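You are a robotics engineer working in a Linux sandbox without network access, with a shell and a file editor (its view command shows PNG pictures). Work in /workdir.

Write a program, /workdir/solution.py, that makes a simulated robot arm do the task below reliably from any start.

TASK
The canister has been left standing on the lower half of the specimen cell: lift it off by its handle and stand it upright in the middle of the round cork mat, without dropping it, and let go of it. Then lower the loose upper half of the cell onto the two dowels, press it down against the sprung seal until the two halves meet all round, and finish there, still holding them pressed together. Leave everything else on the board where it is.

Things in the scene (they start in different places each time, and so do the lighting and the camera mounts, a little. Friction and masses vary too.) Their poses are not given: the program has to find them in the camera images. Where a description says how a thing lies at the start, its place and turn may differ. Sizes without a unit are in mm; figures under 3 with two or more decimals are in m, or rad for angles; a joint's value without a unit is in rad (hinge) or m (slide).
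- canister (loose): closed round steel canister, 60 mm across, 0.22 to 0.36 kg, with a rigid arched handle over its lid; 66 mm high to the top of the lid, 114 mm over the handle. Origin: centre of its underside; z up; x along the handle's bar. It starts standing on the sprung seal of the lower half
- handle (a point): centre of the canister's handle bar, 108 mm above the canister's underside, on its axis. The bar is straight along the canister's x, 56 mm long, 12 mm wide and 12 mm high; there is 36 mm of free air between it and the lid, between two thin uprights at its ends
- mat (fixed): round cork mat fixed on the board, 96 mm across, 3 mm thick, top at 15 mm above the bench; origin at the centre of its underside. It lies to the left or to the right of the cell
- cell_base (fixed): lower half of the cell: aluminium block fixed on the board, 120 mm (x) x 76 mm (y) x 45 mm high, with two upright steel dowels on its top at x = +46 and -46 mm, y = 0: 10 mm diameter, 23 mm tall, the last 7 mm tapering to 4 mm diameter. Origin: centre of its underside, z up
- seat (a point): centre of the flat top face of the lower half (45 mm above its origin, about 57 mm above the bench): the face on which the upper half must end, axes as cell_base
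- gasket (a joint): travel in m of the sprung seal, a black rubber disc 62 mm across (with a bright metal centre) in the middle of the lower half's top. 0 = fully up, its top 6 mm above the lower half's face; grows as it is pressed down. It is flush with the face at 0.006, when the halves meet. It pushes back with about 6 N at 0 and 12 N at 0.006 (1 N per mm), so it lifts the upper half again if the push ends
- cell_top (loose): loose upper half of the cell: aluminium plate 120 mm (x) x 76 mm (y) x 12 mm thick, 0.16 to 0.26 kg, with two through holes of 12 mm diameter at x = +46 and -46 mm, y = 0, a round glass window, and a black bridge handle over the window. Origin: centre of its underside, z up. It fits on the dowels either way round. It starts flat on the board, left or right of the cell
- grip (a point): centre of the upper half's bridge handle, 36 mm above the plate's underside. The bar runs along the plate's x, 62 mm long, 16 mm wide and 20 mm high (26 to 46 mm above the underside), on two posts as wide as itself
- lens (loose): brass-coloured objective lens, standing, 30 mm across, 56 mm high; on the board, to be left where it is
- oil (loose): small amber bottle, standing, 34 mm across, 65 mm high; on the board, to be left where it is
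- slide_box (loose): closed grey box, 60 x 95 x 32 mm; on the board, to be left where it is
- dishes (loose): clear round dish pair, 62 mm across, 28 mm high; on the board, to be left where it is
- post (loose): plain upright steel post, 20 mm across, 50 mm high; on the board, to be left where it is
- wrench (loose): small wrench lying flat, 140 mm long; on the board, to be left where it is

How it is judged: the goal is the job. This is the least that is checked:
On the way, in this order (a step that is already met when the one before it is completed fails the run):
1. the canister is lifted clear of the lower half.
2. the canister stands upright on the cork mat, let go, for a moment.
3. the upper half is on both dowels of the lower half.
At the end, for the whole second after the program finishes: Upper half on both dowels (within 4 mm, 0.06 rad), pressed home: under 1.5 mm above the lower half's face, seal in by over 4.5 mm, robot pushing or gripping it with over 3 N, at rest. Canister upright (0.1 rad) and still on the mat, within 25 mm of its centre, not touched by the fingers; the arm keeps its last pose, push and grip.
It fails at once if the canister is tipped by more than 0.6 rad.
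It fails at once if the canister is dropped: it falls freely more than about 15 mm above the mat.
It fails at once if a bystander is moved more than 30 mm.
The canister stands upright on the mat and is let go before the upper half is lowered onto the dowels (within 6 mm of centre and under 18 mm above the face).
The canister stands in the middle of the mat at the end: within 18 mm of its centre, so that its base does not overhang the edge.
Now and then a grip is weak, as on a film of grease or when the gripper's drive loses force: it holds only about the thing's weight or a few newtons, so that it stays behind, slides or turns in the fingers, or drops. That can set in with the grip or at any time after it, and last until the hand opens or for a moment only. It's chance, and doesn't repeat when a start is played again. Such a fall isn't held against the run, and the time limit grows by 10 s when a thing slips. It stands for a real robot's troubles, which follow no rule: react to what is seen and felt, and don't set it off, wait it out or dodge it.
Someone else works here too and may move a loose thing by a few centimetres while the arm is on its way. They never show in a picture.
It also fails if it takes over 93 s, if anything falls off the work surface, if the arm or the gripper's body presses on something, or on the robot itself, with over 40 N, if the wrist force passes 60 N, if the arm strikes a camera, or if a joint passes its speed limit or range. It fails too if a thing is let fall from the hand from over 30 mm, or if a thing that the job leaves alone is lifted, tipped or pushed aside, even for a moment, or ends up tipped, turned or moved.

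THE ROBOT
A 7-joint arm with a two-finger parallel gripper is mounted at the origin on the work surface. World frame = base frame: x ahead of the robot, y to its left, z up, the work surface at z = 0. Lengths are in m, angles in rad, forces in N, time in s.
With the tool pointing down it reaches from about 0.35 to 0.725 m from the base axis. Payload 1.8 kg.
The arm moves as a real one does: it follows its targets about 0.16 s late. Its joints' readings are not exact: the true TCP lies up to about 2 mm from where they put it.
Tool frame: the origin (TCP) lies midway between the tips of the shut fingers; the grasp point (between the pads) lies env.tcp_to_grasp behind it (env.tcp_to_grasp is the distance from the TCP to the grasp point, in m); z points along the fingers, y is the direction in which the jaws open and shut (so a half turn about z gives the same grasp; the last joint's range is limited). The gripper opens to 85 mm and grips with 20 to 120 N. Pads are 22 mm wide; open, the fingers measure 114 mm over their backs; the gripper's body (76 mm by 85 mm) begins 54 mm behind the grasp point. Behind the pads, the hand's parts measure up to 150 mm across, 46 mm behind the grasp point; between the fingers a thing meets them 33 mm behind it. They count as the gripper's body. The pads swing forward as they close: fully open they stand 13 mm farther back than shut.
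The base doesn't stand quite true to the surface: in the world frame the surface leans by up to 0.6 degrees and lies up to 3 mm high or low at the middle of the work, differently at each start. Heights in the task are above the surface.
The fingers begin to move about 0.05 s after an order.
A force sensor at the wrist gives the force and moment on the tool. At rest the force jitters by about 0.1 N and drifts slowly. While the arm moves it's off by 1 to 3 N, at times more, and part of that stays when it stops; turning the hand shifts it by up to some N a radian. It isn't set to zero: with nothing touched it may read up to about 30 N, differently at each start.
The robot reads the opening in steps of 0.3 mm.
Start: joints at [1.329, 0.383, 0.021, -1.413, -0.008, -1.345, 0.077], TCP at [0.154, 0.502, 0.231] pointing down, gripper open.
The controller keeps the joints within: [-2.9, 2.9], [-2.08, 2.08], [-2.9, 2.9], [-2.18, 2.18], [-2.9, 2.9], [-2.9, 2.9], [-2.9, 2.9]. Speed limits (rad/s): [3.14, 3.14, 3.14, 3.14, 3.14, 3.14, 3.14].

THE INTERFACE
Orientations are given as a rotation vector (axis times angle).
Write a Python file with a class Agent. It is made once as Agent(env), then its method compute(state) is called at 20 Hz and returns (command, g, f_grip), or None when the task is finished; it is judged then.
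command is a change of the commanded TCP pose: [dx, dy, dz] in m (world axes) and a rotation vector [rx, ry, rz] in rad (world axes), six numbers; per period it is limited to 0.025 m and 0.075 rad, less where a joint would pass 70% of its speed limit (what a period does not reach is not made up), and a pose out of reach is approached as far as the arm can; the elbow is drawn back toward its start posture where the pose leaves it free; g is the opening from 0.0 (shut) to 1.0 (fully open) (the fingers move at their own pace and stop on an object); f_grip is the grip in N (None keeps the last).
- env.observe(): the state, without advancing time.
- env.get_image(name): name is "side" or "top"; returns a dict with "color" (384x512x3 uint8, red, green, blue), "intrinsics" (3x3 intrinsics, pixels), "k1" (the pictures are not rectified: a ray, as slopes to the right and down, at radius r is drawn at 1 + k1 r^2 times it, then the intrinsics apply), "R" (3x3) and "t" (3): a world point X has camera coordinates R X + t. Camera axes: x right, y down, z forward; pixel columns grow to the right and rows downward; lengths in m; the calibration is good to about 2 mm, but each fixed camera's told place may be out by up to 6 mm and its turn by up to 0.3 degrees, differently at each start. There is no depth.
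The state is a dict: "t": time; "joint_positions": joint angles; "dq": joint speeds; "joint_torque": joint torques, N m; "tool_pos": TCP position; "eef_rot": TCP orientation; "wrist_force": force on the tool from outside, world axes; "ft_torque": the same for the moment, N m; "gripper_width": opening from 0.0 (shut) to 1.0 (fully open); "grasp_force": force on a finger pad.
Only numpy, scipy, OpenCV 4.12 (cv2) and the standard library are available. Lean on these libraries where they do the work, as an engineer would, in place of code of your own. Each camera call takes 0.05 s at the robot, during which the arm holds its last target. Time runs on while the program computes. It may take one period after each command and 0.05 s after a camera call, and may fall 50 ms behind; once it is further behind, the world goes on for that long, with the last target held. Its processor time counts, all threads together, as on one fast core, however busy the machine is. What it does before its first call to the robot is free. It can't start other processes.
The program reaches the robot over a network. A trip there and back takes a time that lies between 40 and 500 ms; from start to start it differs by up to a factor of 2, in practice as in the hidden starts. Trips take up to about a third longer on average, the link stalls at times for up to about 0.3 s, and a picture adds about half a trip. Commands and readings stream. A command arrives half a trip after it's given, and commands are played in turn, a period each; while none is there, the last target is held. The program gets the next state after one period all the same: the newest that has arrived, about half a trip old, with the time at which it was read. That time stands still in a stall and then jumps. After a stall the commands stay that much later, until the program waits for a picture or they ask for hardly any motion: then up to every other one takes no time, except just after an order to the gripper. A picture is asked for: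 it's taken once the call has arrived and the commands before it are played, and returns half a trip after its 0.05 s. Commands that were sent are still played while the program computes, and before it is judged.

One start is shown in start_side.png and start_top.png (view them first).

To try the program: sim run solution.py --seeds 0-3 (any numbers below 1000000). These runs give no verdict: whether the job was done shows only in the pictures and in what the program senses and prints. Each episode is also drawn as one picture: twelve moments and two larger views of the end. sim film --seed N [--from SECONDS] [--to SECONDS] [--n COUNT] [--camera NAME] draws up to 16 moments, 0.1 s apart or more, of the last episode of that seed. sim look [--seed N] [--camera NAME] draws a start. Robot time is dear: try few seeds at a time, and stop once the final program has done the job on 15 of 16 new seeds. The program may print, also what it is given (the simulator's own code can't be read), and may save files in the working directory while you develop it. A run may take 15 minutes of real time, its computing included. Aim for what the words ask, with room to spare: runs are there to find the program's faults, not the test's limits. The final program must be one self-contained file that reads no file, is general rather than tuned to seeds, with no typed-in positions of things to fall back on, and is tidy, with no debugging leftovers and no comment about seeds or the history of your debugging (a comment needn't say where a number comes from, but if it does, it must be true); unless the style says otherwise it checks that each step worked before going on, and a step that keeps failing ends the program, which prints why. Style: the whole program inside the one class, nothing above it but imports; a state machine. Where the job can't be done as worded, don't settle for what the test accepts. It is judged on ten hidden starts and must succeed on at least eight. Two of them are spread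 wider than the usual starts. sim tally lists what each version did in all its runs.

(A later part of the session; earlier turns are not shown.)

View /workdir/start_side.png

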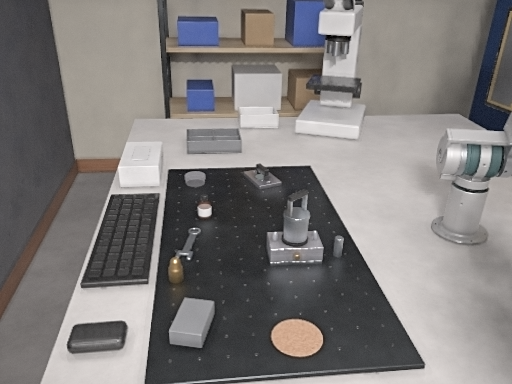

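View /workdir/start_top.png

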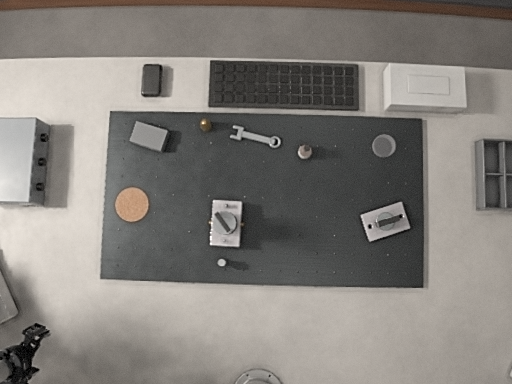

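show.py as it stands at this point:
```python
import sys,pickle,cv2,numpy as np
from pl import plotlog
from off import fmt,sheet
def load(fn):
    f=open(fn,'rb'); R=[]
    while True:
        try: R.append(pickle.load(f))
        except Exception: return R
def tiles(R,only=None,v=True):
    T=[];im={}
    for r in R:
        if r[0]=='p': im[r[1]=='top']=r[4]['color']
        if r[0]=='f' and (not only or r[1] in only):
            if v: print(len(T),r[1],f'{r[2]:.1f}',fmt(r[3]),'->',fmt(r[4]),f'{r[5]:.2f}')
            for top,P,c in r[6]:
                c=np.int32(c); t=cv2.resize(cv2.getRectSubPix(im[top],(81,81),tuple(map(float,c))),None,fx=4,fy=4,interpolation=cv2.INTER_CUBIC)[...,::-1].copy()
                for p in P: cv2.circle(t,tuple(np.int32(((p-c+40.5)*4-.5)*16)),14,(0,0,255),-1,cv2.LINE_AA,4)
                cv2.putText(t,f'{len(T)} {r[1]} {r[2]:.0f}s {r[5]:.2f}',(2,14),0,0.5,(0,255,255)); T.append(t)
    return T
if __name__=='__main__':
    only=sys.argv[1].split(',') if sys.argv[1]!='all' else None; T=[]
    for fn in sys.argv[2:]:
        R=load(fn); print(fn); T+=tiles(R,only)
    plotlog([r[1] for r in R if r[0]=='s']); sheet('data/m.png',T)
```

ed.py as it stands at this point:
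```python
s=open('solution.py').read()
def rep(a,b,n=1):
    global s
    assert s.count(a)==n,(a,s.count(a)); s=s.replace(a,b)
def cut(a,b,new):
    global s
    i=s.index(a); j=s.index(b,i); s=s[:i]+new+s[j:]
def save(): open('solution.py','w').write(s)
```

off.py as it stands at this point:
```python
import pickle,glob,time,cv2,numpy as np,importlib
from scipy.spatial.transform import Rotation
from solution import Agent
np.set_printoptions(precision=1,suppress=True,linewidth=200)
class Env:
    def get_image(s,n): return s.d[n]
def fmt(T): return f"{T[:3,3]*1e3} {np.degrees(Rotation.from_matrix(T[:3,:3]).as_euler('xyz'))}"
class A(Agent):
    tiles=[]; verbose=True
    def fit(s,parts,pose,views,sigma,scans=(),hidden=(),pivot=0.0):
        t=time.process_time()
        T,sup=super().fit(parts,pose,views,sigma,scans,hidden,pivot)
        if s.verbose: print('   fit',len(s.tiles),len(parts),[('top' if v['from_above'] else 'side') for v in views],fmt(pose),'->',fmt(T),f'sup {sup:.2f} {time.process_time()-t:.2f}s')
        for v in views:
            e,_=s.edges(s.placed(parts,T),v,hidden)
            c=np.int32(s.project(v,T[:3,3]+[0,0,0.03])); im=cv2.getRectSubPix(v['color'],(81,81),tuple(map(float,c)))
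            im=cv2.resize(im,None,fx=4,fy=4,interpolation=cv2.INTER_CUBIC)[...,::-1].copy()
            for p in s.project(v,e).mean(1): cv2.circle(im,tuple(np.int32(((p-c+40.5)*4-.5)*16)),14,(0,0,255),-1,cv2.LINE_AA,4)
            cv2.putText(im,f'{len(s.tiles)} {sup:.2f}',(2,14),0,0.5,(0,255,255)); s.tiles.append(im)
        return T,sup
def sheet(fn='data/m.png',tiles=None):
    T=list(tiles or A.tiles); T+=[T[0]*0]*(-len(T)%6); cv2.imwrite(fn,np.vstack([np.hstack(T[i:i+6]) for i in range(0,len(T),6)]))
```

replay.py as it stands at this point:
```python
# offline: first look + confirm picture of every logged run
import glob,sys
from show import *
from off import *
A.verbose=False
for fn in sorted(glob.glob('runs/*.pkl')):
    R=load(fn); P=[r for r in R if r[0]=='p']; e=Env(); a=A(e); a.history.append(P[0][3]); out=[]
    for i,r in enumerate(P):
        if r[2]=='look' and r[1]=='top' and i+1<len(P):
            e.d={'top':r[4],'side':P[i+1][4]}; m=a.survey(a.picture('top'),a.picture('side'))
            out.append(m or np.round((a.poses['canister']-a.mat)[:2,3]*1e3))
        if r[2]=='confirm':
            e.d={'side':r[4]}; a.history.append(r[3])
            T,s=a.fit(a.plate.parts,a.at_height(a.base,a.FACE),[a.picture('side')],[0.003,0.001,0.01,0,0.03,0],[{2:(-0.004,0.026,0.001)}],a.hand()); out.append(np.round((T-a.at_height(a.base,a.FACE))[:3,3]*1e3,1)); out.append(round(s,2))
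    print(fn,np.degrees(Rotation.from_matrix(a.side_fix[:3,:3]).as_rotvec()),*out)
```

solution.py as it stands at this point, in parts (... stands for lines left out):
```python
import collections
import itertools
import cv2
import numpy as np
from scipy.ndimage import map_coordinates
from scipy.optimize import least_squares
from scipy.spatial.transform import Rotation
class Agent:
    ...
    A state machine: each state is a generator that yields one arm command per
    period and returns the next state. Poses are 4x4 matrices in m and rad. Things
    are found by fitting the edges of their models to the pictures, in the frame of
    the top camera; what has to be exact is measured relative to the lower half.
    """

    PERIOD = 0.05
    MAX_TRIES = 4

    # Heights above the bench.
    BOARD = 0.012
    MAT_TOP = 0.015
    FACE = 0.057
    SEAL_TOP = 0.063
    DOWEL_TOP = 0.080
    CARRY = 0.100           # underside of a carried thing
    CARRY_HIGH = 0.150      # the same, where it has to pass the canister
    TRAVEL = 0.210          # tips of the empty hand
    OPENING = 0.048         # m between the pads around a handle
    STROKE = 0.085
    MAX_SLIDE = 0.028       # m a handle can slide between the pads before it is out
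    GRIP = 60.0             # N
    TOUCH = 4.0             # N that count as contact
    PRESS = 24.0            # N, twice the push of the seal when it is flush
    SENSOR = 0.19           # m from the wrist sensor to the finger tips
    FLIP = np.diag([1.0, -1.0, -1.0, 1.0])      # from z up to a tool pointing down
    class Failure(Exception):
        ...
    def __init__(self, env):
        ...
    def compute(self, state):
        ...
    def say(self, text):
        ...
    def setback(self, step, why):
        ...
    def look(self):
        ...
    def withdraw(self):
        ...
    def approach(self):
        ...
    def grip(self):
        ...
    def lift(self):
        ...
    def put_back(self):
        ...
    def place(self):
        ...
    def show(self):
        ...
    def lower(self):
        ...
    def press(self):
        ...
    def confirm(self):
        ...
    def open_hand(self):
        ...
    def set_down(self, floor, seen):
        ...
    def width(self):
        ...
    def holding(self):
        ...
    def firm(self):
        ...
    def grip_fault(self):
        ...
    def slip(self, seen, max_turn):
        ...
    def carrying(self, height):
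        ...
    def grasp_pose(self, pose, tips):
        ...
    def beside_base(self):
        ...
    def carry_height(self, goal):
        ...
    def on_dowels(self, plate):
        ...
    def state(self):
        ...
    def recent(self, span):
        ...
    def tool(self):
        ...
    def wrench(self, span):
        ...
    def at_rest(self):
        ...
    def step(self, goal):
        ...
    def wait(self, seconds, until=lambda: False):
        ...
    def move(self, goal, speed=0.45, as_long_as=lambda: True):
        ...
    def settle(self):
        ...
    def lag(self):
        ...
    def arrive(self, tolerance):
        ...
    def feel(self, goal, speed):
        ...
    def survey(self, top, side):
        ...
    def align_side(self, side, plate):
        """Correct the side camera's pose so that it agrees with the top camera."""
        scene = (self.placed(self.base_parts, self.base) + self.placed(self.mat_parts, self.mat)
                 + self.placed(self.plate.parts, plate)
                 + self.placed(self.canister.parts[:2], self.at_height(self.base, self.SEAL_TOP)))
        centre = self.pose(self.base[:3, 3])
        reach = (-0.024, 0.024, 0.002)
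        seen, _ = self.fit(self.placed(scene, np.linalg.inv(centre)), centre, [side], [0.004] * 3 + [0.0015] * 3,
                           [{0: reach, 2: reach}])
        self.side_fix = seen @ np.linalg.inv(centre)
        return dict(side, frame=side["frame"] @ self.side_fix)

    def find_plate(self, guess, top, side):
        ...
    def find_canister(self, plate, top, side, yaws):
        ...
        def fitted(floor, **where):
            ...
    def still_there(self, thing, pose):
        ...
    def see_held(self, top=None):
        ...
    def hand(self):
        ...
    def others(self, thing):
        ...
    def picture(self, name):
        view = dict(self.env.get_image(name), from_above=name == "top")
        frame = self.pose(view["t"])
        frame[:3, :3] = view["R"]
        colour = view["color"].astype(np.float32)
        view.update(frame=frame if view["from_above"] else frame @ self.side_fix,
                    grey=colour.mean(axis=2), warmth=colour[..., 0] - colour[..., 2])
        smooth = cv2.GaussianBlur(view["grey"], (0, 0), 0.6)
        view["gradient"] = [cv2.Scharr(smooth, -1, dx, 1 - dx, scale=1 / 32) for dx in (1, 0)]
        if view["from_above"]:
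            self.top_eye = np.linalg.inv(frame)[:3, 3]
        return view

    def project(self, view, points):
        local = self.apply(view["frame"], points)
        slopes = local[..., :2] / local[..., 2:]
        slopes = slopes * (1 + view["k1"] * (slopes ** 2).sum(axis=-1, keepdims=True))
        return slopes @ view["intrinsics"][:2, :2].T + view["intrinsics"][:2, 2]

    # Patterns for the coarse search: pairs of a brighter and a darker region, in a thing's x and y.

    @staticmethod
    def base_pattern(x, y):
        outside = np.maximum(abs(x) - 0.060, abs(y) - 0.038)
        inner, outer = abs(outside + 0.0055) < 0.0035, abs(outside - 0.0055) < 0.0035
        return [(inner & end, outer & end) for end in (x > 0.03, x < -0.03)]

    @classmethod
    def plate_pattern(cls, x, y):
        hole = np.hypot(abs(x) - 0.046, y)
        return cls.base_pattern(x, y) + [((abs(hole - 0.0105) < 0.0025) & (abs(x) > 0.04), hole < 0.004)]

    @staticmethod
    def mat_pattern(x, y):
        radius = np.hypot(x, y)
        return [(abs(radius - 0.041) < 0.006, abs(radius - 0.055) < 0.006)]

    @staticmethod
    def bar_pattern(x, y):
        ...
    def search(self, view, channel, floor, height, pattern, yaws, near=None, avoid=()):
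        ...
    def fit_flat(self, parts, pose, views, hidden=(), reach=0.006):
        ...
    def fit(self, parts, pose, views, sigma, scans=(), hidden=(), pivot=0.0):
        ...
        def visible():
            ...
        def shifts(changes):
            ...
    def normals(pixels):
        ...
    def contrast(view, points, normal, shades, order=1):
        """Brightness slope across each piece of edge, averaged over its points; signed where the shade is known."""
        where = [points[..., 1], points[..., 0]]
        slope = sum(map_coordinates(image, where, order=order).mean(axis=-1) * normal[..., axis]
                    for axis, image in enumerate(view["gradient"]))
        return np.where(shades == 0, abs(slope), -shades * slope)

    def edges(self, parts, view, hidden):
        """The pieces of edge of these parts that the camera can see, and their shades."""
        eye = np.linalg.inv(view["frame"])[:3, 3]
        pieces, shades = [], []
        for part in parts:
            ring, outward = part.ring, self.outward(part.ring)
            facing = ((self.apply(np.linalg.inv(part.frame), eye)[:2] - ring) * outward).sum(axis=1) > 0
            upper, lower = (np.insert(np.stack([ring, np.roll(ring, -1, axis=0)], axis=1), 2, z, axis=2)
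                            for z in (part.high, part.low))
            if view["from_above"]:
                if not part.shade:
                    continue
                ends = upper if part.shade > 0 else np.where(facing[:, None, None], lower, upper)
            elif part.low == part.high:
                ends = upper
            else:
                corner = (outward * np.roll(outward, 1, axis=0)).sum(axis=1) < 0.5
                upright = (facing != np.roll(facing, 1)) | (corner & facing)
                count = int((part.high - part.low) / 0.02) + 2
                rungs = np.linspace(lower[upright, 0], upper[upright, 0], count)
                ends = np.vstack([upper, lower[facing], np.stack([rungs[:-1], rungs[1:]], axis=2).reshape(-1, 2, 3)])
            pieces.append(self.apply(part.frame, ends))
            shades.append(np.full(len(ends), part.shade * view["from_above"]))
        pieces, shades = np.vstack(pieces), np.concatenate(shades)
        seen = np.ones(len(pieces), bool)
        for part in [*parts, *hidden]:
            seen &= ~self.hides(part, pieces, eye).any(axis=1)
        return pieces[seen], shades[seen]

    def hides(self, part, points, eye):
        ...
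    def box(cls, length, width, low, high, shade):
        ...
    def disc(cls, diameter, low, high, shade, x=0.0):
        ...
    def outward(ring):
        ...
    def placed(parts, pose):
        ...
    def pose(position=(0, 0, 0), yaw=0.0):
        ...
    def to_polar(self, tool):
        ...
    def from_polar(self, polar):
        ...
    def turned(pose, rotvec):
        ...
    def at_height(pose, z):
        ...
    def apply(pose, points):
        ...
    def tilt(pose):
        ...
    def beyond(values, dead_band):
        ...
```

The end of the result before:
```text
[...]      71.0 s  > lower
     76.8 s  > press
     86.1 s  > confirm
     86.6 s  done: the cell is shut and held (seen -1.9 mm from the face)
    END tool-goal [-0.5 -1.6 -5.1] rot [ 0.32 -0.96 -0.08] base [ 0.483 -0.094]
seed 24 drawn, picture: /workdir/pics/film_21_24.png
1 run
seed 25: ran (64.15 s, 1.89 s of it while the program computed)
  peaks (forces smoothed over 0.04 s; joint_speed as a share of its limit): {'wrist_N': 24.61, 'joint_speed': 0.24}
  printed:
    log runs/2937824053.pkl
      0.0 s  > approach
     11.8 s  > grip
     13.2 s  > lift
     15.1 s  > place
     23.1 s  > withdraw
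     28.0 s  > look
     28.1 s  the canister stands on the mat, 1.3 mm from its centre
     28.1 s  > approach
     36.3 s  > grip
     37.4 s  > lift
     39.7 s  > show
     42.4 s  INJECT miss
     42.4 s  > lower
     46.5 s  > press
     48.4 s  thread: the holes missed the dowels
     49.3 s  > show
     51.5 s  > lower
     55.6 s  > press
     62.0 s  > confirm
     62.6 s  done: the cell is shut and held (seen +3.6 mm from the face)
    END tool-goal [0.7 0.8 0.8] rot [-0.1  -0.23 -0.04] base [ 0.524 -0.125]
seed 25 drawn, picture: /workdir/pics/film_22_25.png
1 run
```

```bash
cd /workdir; python3 show.py look,approach,lift,show,confirm runs/2862536448.pkl; cp data/m.png data/m2.png; python3 - <<'E'
from show import *
R=load('runs/2646817279.pkl'); T=tiles([r for r in R if r[0]=='p' or r[0]=='f' and 51<r[2]<53])
R=load('runs/2937824053.pkl'); T+=tiles([r for r in R if r[0]=='p' or r[0]=='f' and (r[2]>50 or r[2]<1)])
sheet('data/m.png',T)
E
```

View /workdir/data/m2.png

View /workdir/data/m.png

View /workdir/pics/film_18_21.png

```text
runs/2862536448.pkl
0 look 0.0 [580. 383.  12.] [0. 0. 0.] -> [579.1 382.8  12. ] [ 0.  0. -0.] 1.00
1 look 0.0 [484. -94.  12.] [0. 0. 0.] -> [482.8 -93.8  12. ] [0.  0.  1.6] 0.89
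2 look 0.0 [ 481. -259.   12.] [ 0.   0.  82.5] -> [ 482.8 -259.3   12. ] [ 0.   0.  83.5] 0.96
3 look 0.0 [482.8 -93.8  12. ] [0. 0. 0.] -> [ 490.4 -105.    17.6] [ 0.  -0.   0.1] 0.76
4 look 0.0 [ 481. -259.   12.] [ 0.   0.  82.5] -> [ 482.8 -259.3   12. ] [ 0.   0.  83.5] 0.96
5 look 0.0 [479.8 -93.8  63. ] [  0.   0. -30.] -> [481.9 -94.1  63. ] [  0.    0.  -30.4] 0.66
7 look 0.0 [570.1 376.8  15. ] [ 0.   0.  67.5] -> [577.8 379.5  15. ] [ 0.   0.  65.3] 0.11
9 approach 6.1 [481.9 -94.1  63. ] [  0.    0.  -30.4] -> [482.4 -90.3  63. ] [  0.    0.  -30.8] 0.65
10 approach 6.1 [481.9 -94.1  63. ] [  0.    0.  -30.4] -> [483.  -89.8  63. ] [  0.    0.  -30.4] 0.60
11 lift 13.8 [480.7 -96.   99.9] [ -0.    0.  -30.4] -> [481.9 -96.2  78.2] [ -0.    0.  -30.4] 0.59
12 look 20.8 [ 451. -274.   12.] [ 0.   0.  82.5] -> [ 451.2 -273.2   12. ] [ 0.   0.  83.6] 0.96
13 look 20.8 [482.8 -93.8  63. ] [  0.   0. -30.] -> [482.7 -94.   63. ] [  0.    0.  -30.2] 0.57
15 look 20.8 [570.1 379.8  15. ] [ 0.   0.  52.5] -> [564.9 397.5  15. ] [ 0.   0.  52.8] 0.15
17 approach 24.7 [482.7 -94.   63. ] [  0.    0.  -30.2] -> [482.6 -90.   63. ] [  0.    0.  -30.1] 0.61
18 approach 24.7 [482.7 -94.   63. ] [  0.    0.  -30.2] -> [483.  -88.7  63. ] [  0.    0.  -29.7] 0.62
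19 lift 32.0 [481.1 -96.1 100. ] [ -0.   -0.  -30.2] -> [483.8 -96.1  92.3] [ -0.    0.  -30.2] 0.61
20 look 45.6 [ 451. -274.   12.] [ 0.   0.  82.5] -> [ 451.2 -273.2   12. ] [ 0.   0.  83.6] 0.96
21 look 45.6 [494.8 -84.8  63. ] [  0.   0. -90.] -> [493.1 -76.7  63. ] [  0.    0.  -86.8] 0.25
23 look 45.6 [582.1 382.8  15. ] [  0.   0. -30.] -> [582.7 384.7  15. ] [  0.   0. -33.] 0.64
25 look 45.6 [482.8 -93.8  12. ] [0.  0.  1.6] -> [482.9 -94.4  12. ] [0.  0.  1.2] 0.93
26 approach 51.2 [ 451.2 -273.2   12. ] [ 0.   0.  83.6] -> [ 451.7 -270.9   12. ] [ 0.  0. 84.] 0.86
27 approach 51.2 [ 451.2 -273.2   12. ] [ 0.   0.  83.6] -> [ 453.  -259.5   12. ] [ 0.   0.  83.5] 0.92
28 look 55.2 [ 451. -274.   12.] [ 0.   0.  82.5] -> [ 451.2 -273.2   12. ] [ 0.   0.  83.7] 0.96
29 look 55.2 [494.9 -85.4  63. ] [  0.   0. -90.] -> [494.6 -70.7  63. ] [  0.    0.  -90.1] 0.22
31 look 55.2 [582.1 382.8  15. ] [  0.   0. -30.] -> [582.6 384.7  15. ] [  0.    0.  -32.9] 0.64
33 look 55.2 [482.9 -94.4  12. ] [0.  0.  1.2] -> [482.9 -94.5  12. ] [0.  0.  1.1] 0.93
34 approach 60.1 [ 451.2 -273.2   12. ] [ 0.   0.  83.7] -> [ 451.6 -270.9   12. ] [ 0.   0.  84.1] 0.87
35 approach 60.1 [ 451.2 -273.2   12. ] [ 0.   0.  83.7] -> [ 453.2 -258.5   12. ] [ 0.   0.  83.4] 0.87
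36 lift 67.3 [ 452.  -273.3   99.9] [ -0.    0.  -96.3] -> [ 446.2 -273.2   96.5] [ -0.    0.  -96.3] 0.88
37 show 71.0 [ 485.2 -232.8  120.4] [-23.8   0.4   1. ] -> [ 489.1 -225.4  120.4] [-23.8   0.4   1. ] 1.00
38 show 71.0 [ 489.1 -225.4  120.4] [-23.8   0.4   1. ] -> [ 489.3 -227.   113.6] [-23.8   0.1   1.2] 0.84
40 confirm 86.1 [482.9 -94.5  57. ] [0.  0.  1.1] -> [482.6 -94.6  55.1] [0.  0.2 1.1] 0.66
0 look 51.9 [604. -97.  12.] [0. 0. 0.] -> [603.5 -91.2  12. ] [ 0.   0.  -0.8] 0.27
1 look 51.9 [ 597.9 -104.1   69. ] [  0.    0.  -21.4] -> [ 595.7 -103.7   62.2] [ 31.   -3.2 -20.7] 0.48
3 look 51.9 [602.9 -96.2  20. ] [0. 0. 0.] -> [601.6 -87.6  18.2] [ 0.7 -6.3  9.8] 0.36
5 look 51.9 [599.5 -93.5  45. ] [0. 0. 0.] -> [603.2 -81.   42.2] [ 0.7 -0.5 -0.1] 0.35
7 look 51.9 [595.4 -90.4  75. ] [0. 0. 0.] -> [596.9 -84.1  62. ] [17.8  3.8 -1.7] 0.34
0 look 0.0 [586. 239.  12.] [0. 0. 0.] -> [587.3 240.5  12. ] [0. 0. 0.] 1.00
1 look 0.0 [ 523. -124.   12.] [ 0.   0.  -7.5] -> [ 524.2 -123.6   12. ] [ 0.   0.  -6.8] 1.00
2 look 0.0 [ 481. -286.   12.] [  0.   0. -15.] -> [ 479.4 -286.7   12. ] [  0.    0.  -15.1] 0.92
3 look 0.0 [ 524.2 -123.6   12. ] [0. 0. 0.] -> [ 525.  -121.6   11.4] [-0.3  0.  -0.3] 0.68
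4 look 0.0 [ 481. -286.   12.] [  0.   0. -15.] -> [ 479.4 -286.7   12. ] [  0.    0.  -15.1] 0.92
5 look 0.0 [ 521.2 -126.6   63. ] [ 0.  0. 15.] -> [ 522.4 -125.2   63. ] [ 0.   0.  16.5] 0.52
7 look 0.0 [590.3 240.5  15. ] [ 0.  0. 45.] -> [606.8 254.2  15. ] [ 0.   0.  60.1] 0.16
9 look 0.0 [733.  56.  12.] [  0.   0. -90.] -> [752.5  50.   12. ] [  0.    0.  -85.9] 0.38
11 look 0.0 [643. 269.  12.] [ 0.  0. 75.] -> [653.4 281.   12. ] [ 0.   0.  78.1] 0.14
13 look 0.0 [784. 305.  12.] [  0.   0. -90.] -> [779.4 293.4  12. ] [  0.    0.  -89.9] 0.22
15 show 51.5 [ 509.5 -262.5  120.8] [-23.9  -2.7  -6. ] -> [ 510.2 -262.4  120.8] [-23.9  -2.7  -6. ] 1.00
16 show 51.5 [ 510.2 -262.4  120.8] [-23.9  -2.7  -6. ] -> [ 509.9 -262.   122.4] [-23.9  -2.8  -5.9] 0.89
18 confirm 62.0 [ 524.2 -125.    57. ] [ 0.   0.  -6.6] -> [ 523.9 -125.    60.6] [ 0.   0.7 -6.6] 0.64
```

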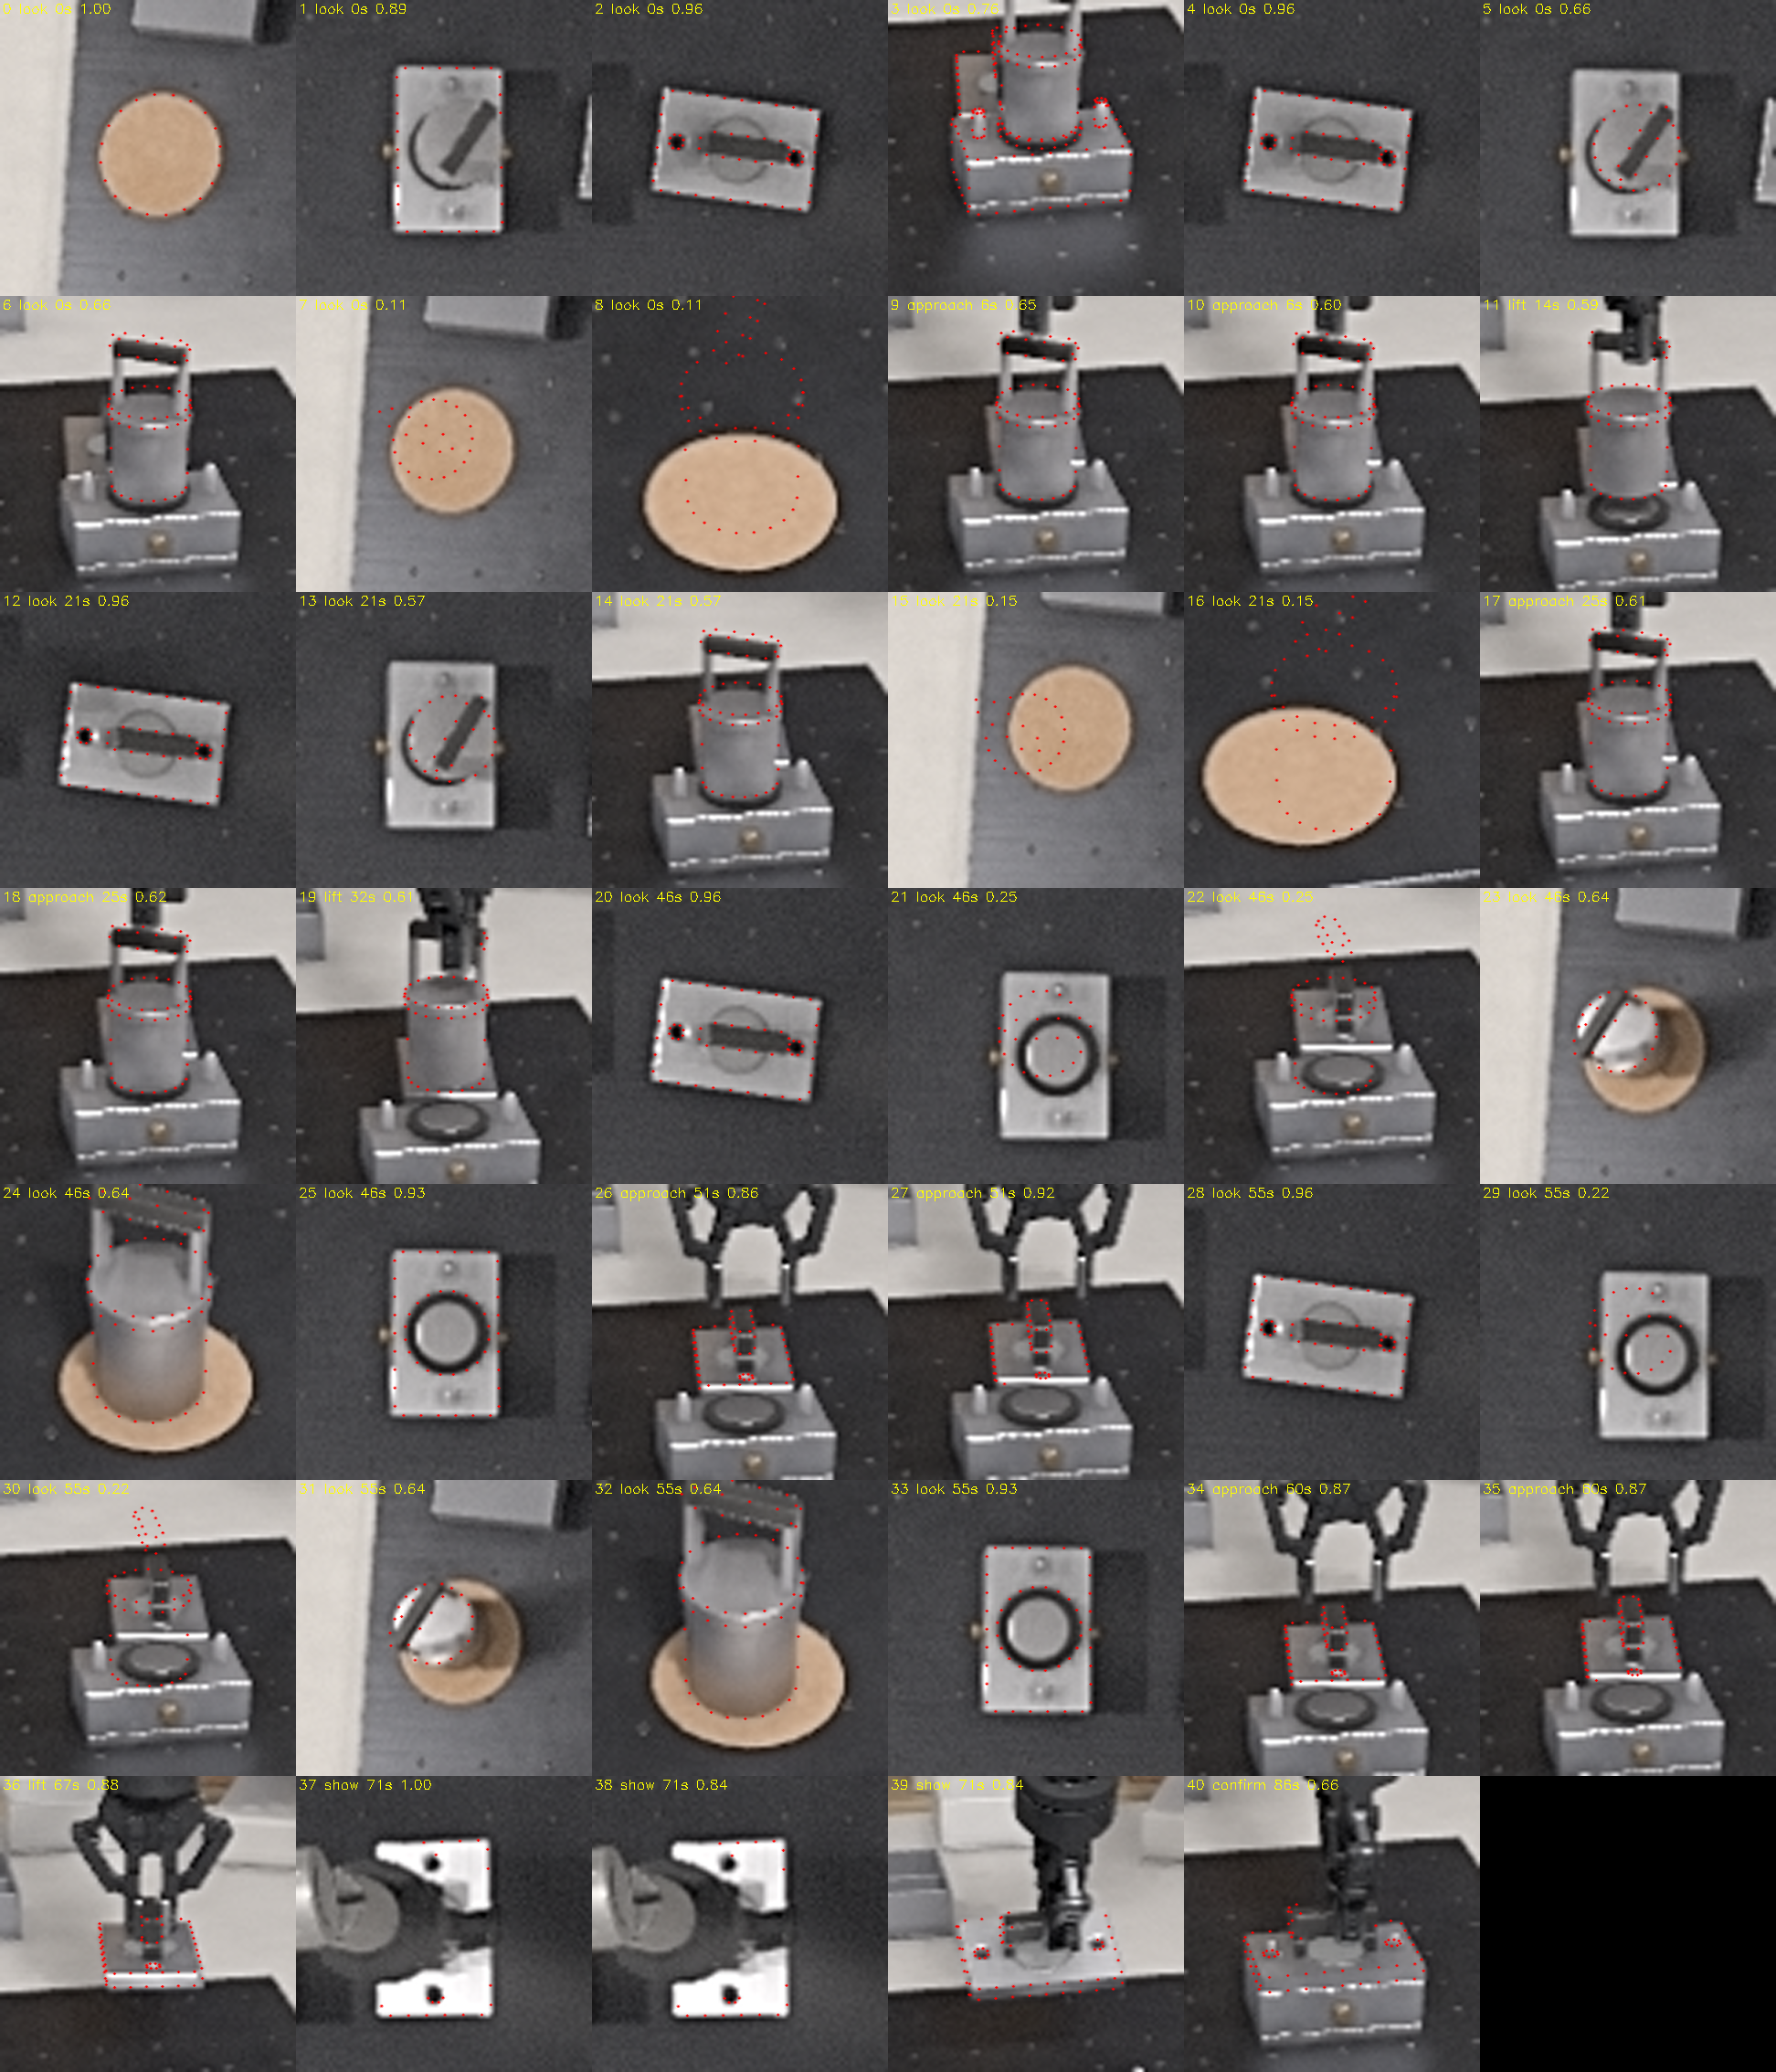

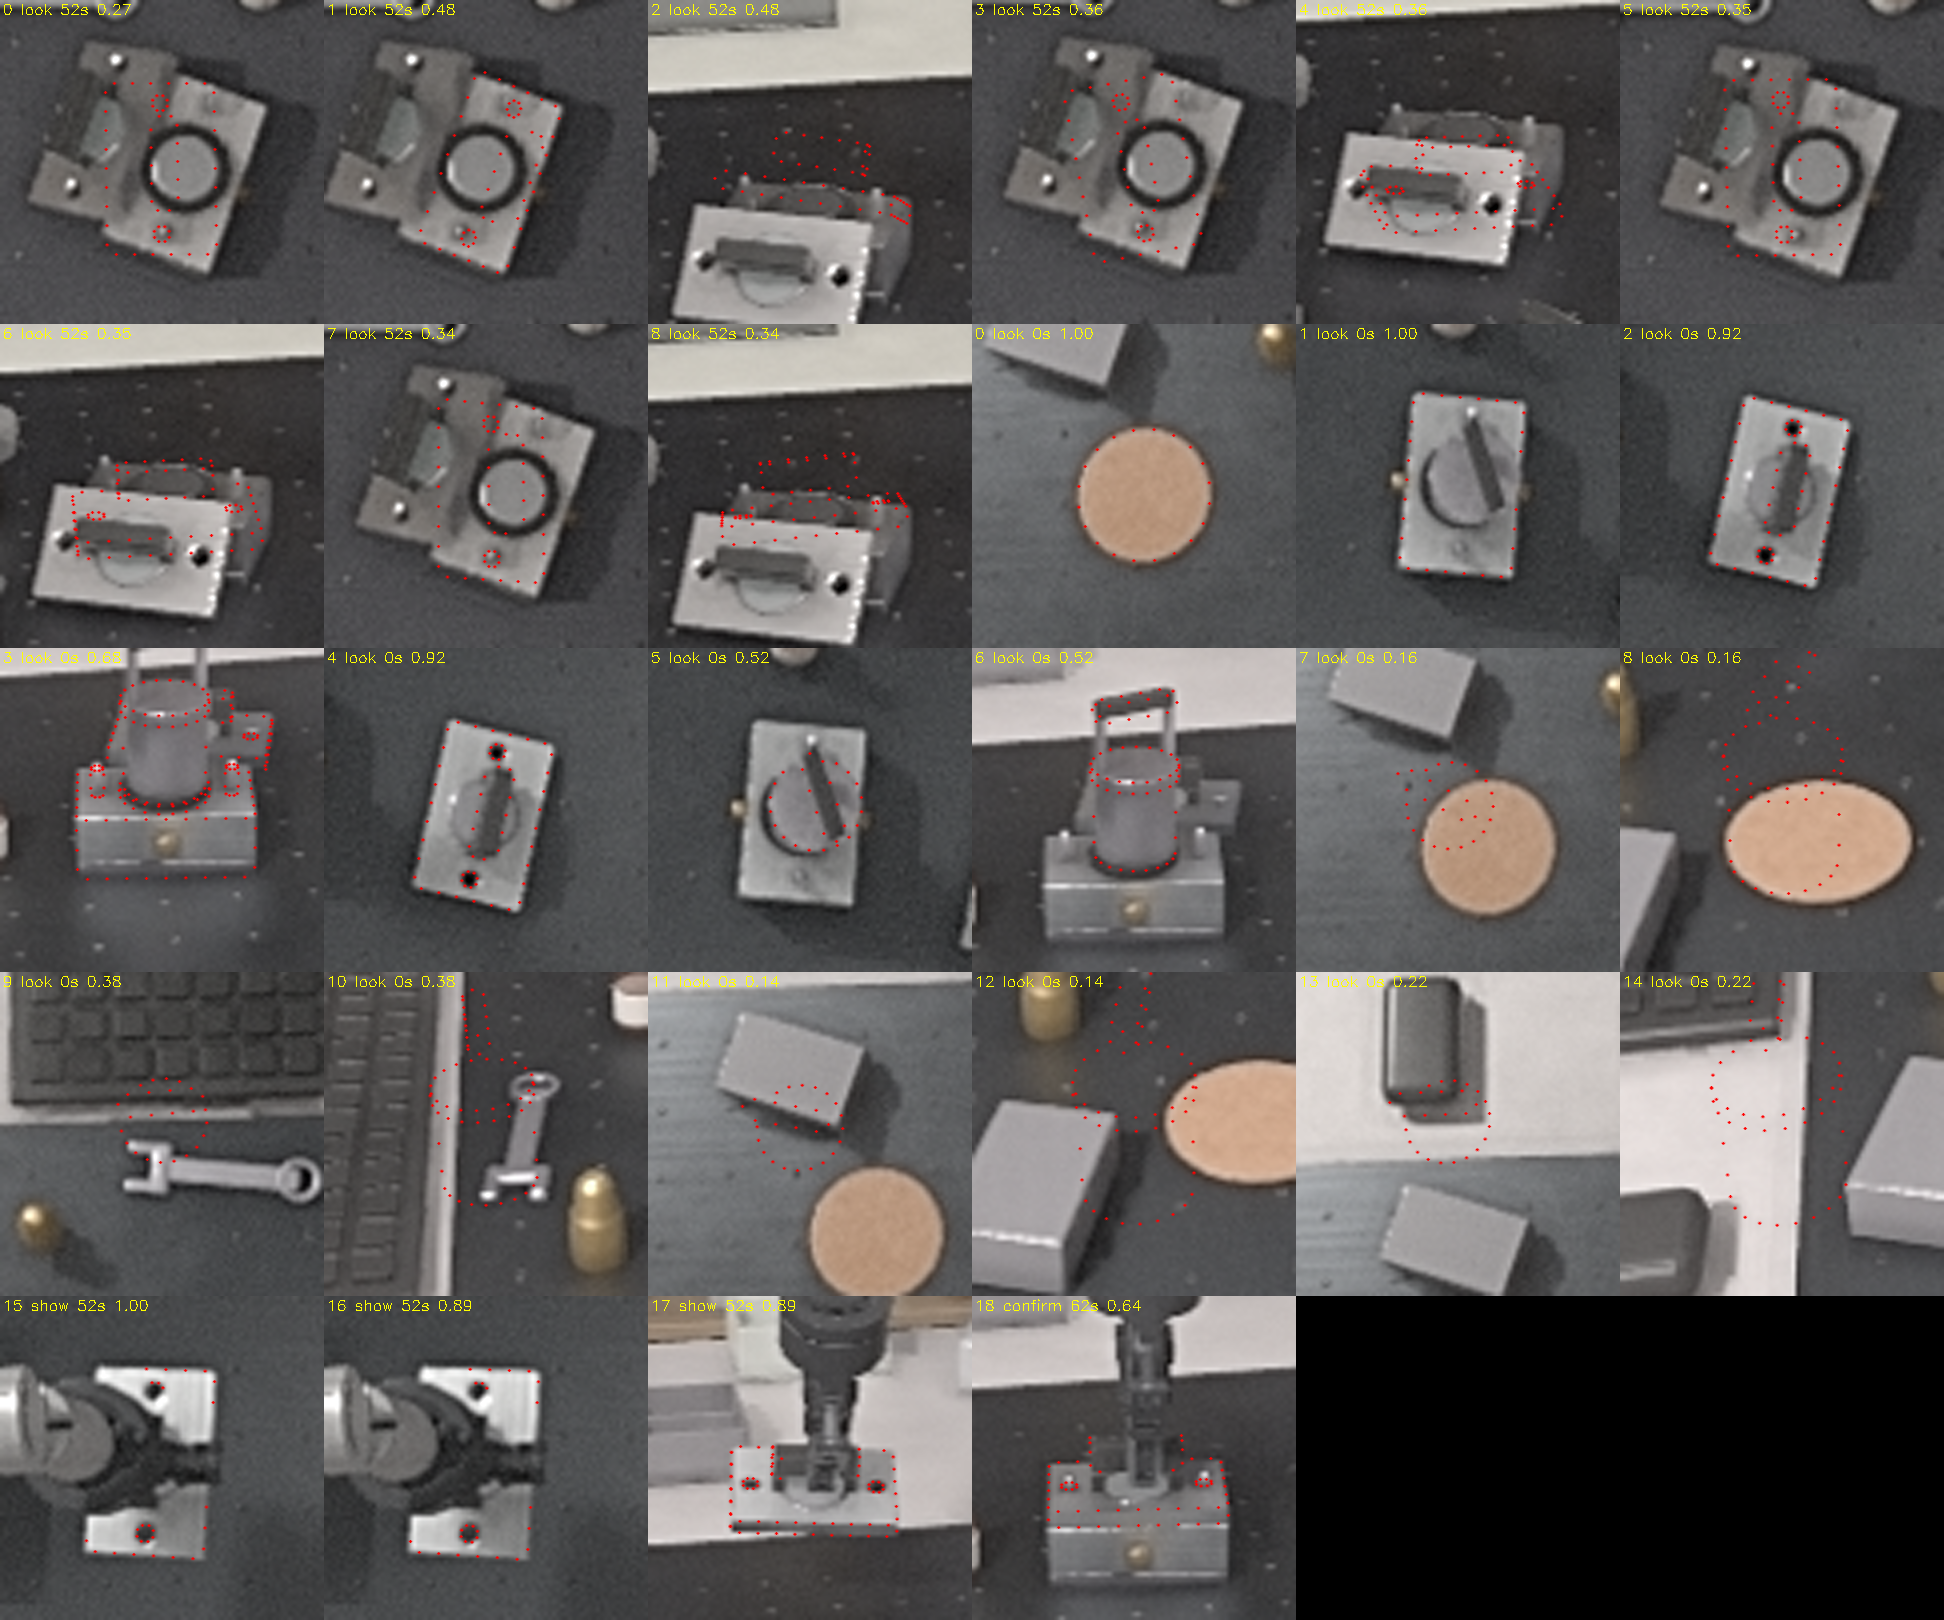

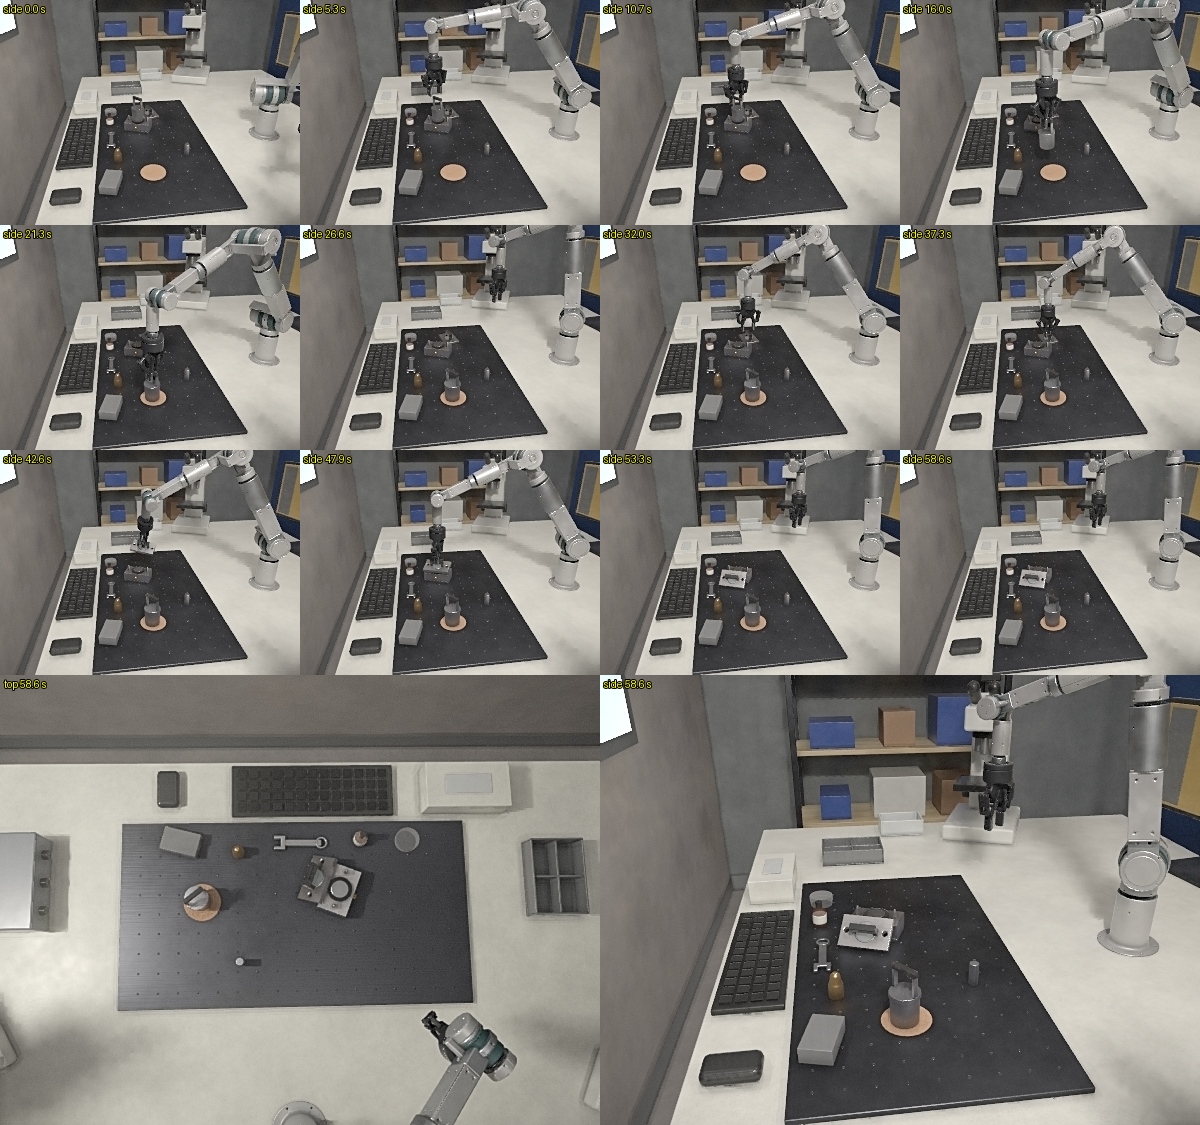

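```bash
cd /workdir; python3 - <<'E'
from ed import *
cut('        view["gradient"] = ','        if view["from_above"]:\n            self.top_eye','''        across, down = (cv2.Scharr(smooth, -1, dx, 1 - dx, scale=1 / 32) for dx in (1, 0))
        bends = [cv2.Sobel(smooth, -1, dx, 2 - dx, scale=1 / 4) for dx in (2, 1, 0)]
        view["derivatives"] = [across, down, *bends]
''')
cut('    @staticmethod\n    def contrast(','    def edges(','''    def contrast(self, view, points, normal, shades, order=1):
        """Strength of each piece of edge, averaged over its points.

        From above it is the brightness slope, signed by the part's shade. From the side
        an edge may be a step either way or a glinting line, so the curvature counts too.
        """
        where = [points[..., 1], points[..., 0]]
        x, y = normal.T

        def along_normal(images, weights):
            return sum(map_coordinates(image, where, order=order).mean(axis=-1) * weight
                       for image, weight in zip(images, weights))

        slope = along_normal(view["derivatives"][:2], (x, y))
        if view["from_above"]:
            return -shades * slope
        return np.hypot(slope, self.GLINT * along_normal(view["derivatives"][2:], (x * x, 2 * x * y, y * y)))

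''')
rep("part.shade * view[\"from_above\"]","part.shade")
rep("\n    FLIP =","    GLINT = 0.6             # px, weight of a bright line against a step in the side view\n\n    FLIP =")
rep("[0.004] * 3 + [0.0015] * 3","self.SG")
rep("    MAX_TRIES = 4\n","    MAX_TRIES = 4\n    SG=[0.004] * 3 + [0.0015] * 3\n")
save()
E
cat > replay.py <<'E'
import glob,sys
from show import *
from off import *
from multiprocessing import Pool
cv2.setNumThreads(1)
def one(arg):
    fn,G,SG=arg; Agent.GLINT=G; Agent.SG=SG
    R=load(fn); P=[r for r in R if r[0]=='p']; e=Env(); a=Agent(e); a.history.append(P[0][3]); out=dict(py=np.nan,cy=np.nan,gap=np.nan,sup=1,showz=np.nan,showy=np.nan)
    for i,r in enumerate(P):
        if r[2]=='look' and r[1]=='top' and i+1<len(P):
            e.d={'top':r[4],'side':P[i+1][4]}; m=a.survey(a.picture('top'),a.picture('side'))
            if m: continue
            sd=a.picture('side')
            for k,th in(('py',a.plate),('cy',a.canister)):
                T,s=a.fit_flat(th.parts,a.poses[th.name],[sd],a.others(th),reach=.016); out[k]=(T-a.poses[th.name])[1,3]*1e3
            out['sup']=min(out['sup'],a.fit_flat(a.canister.parts,a.poses['canister'],[a.picture('top'),sd])[1])
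        if r[2]=='confirm':
            e.d={'side':r[4]}; a.history.append(r[3])
            T,s=a.fit(a.plate.parts,a.at_height(a.base,a.FACE),[a.picture('side')],[0.003,0.001,0.01,0,0.03,0],[{2:(-0.004,0.026,0.001)}],a.hand()); out['gap']=(T[2,3]-a.FACE)*1e3
    return [out[k] for k in('py','cy','gap','sup')]
F=sorted(glob.glob('runs/*.pkl'))
np.set_printoptions(precision=2)
for G,SG in [(0,[.004]*3+[.0015]*3),(0.5,[.004]*3+[.0015]*3),(0.8,[.004]*3+[.0015]*3),(0.65,[.004]*3+[.004,.001,.004]),(0.65,[.002]*3+[.003,.001,.003])]:
    with Pool(4) as p: X=np.array(p.map(one,[(f,G,SG) for f in F]))
    print(G,SG,'\n mean',np.nanmean(X,0),'sd',np.nanstd(X,0),'min',np.nanmin(X,0),'max',np.nanmax(X,0))
E
OMP_NUM_THREADS=1 python3 replay.py
```

```text
0 [0.004, 0.004, 0.004, 0.0015, 0.0015, 0.0015] 
 mean [ 1.   -0.33 -0.76  0.62] sd [3.35 1.69 1.57 0.05] min [-4.02 -5.45 -2.45  0.52] max [13.79  3.03  3.59  0.7 ]
0.5 [0.004, 0.004, 0.004, 0.0015, 0.0015, 0.0015] 
 mean [ 0.61 -0.02 -0.68  0.63] sd [1.86 1.91 1.18 0.05] min [-0.76 -5.82 -3.57  0.57] max [7.71 4.09 0.6  0.71]
0.8 [0.004, 0.004, 0.004, 0.0015, 0.0015, 0.0015] 
 mean [ 0.45  0.39 -0.25  0.66] sd [1.3  2.14 0.59 0.05] min [-1.27 -4.06 -2.09  0.55] max [4.6  6.24 0.38 0.79]
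0.65 [0.004, 0.004, 0.004, 0.004, 0.001, 0.004] 
 mean [ 0.37  1.01 -0.4   0.65] sd [0.84 1.93 0.7  0.04] min [-1.28 -1.23 -1.84  0.6 ] max [2.13 5.95 0.68 0.71]
0.65 [0.002, 0.002, 0.002, 0.003, 0.001, 0.003] 
 mean [ 0.29  1.01 -0.43  0.65] sd [0.84 1.96 0.72 0.04] min [-1.12 -1.19 -1.9   0.59] max [2.51 6.04 0.69 0.71]
```

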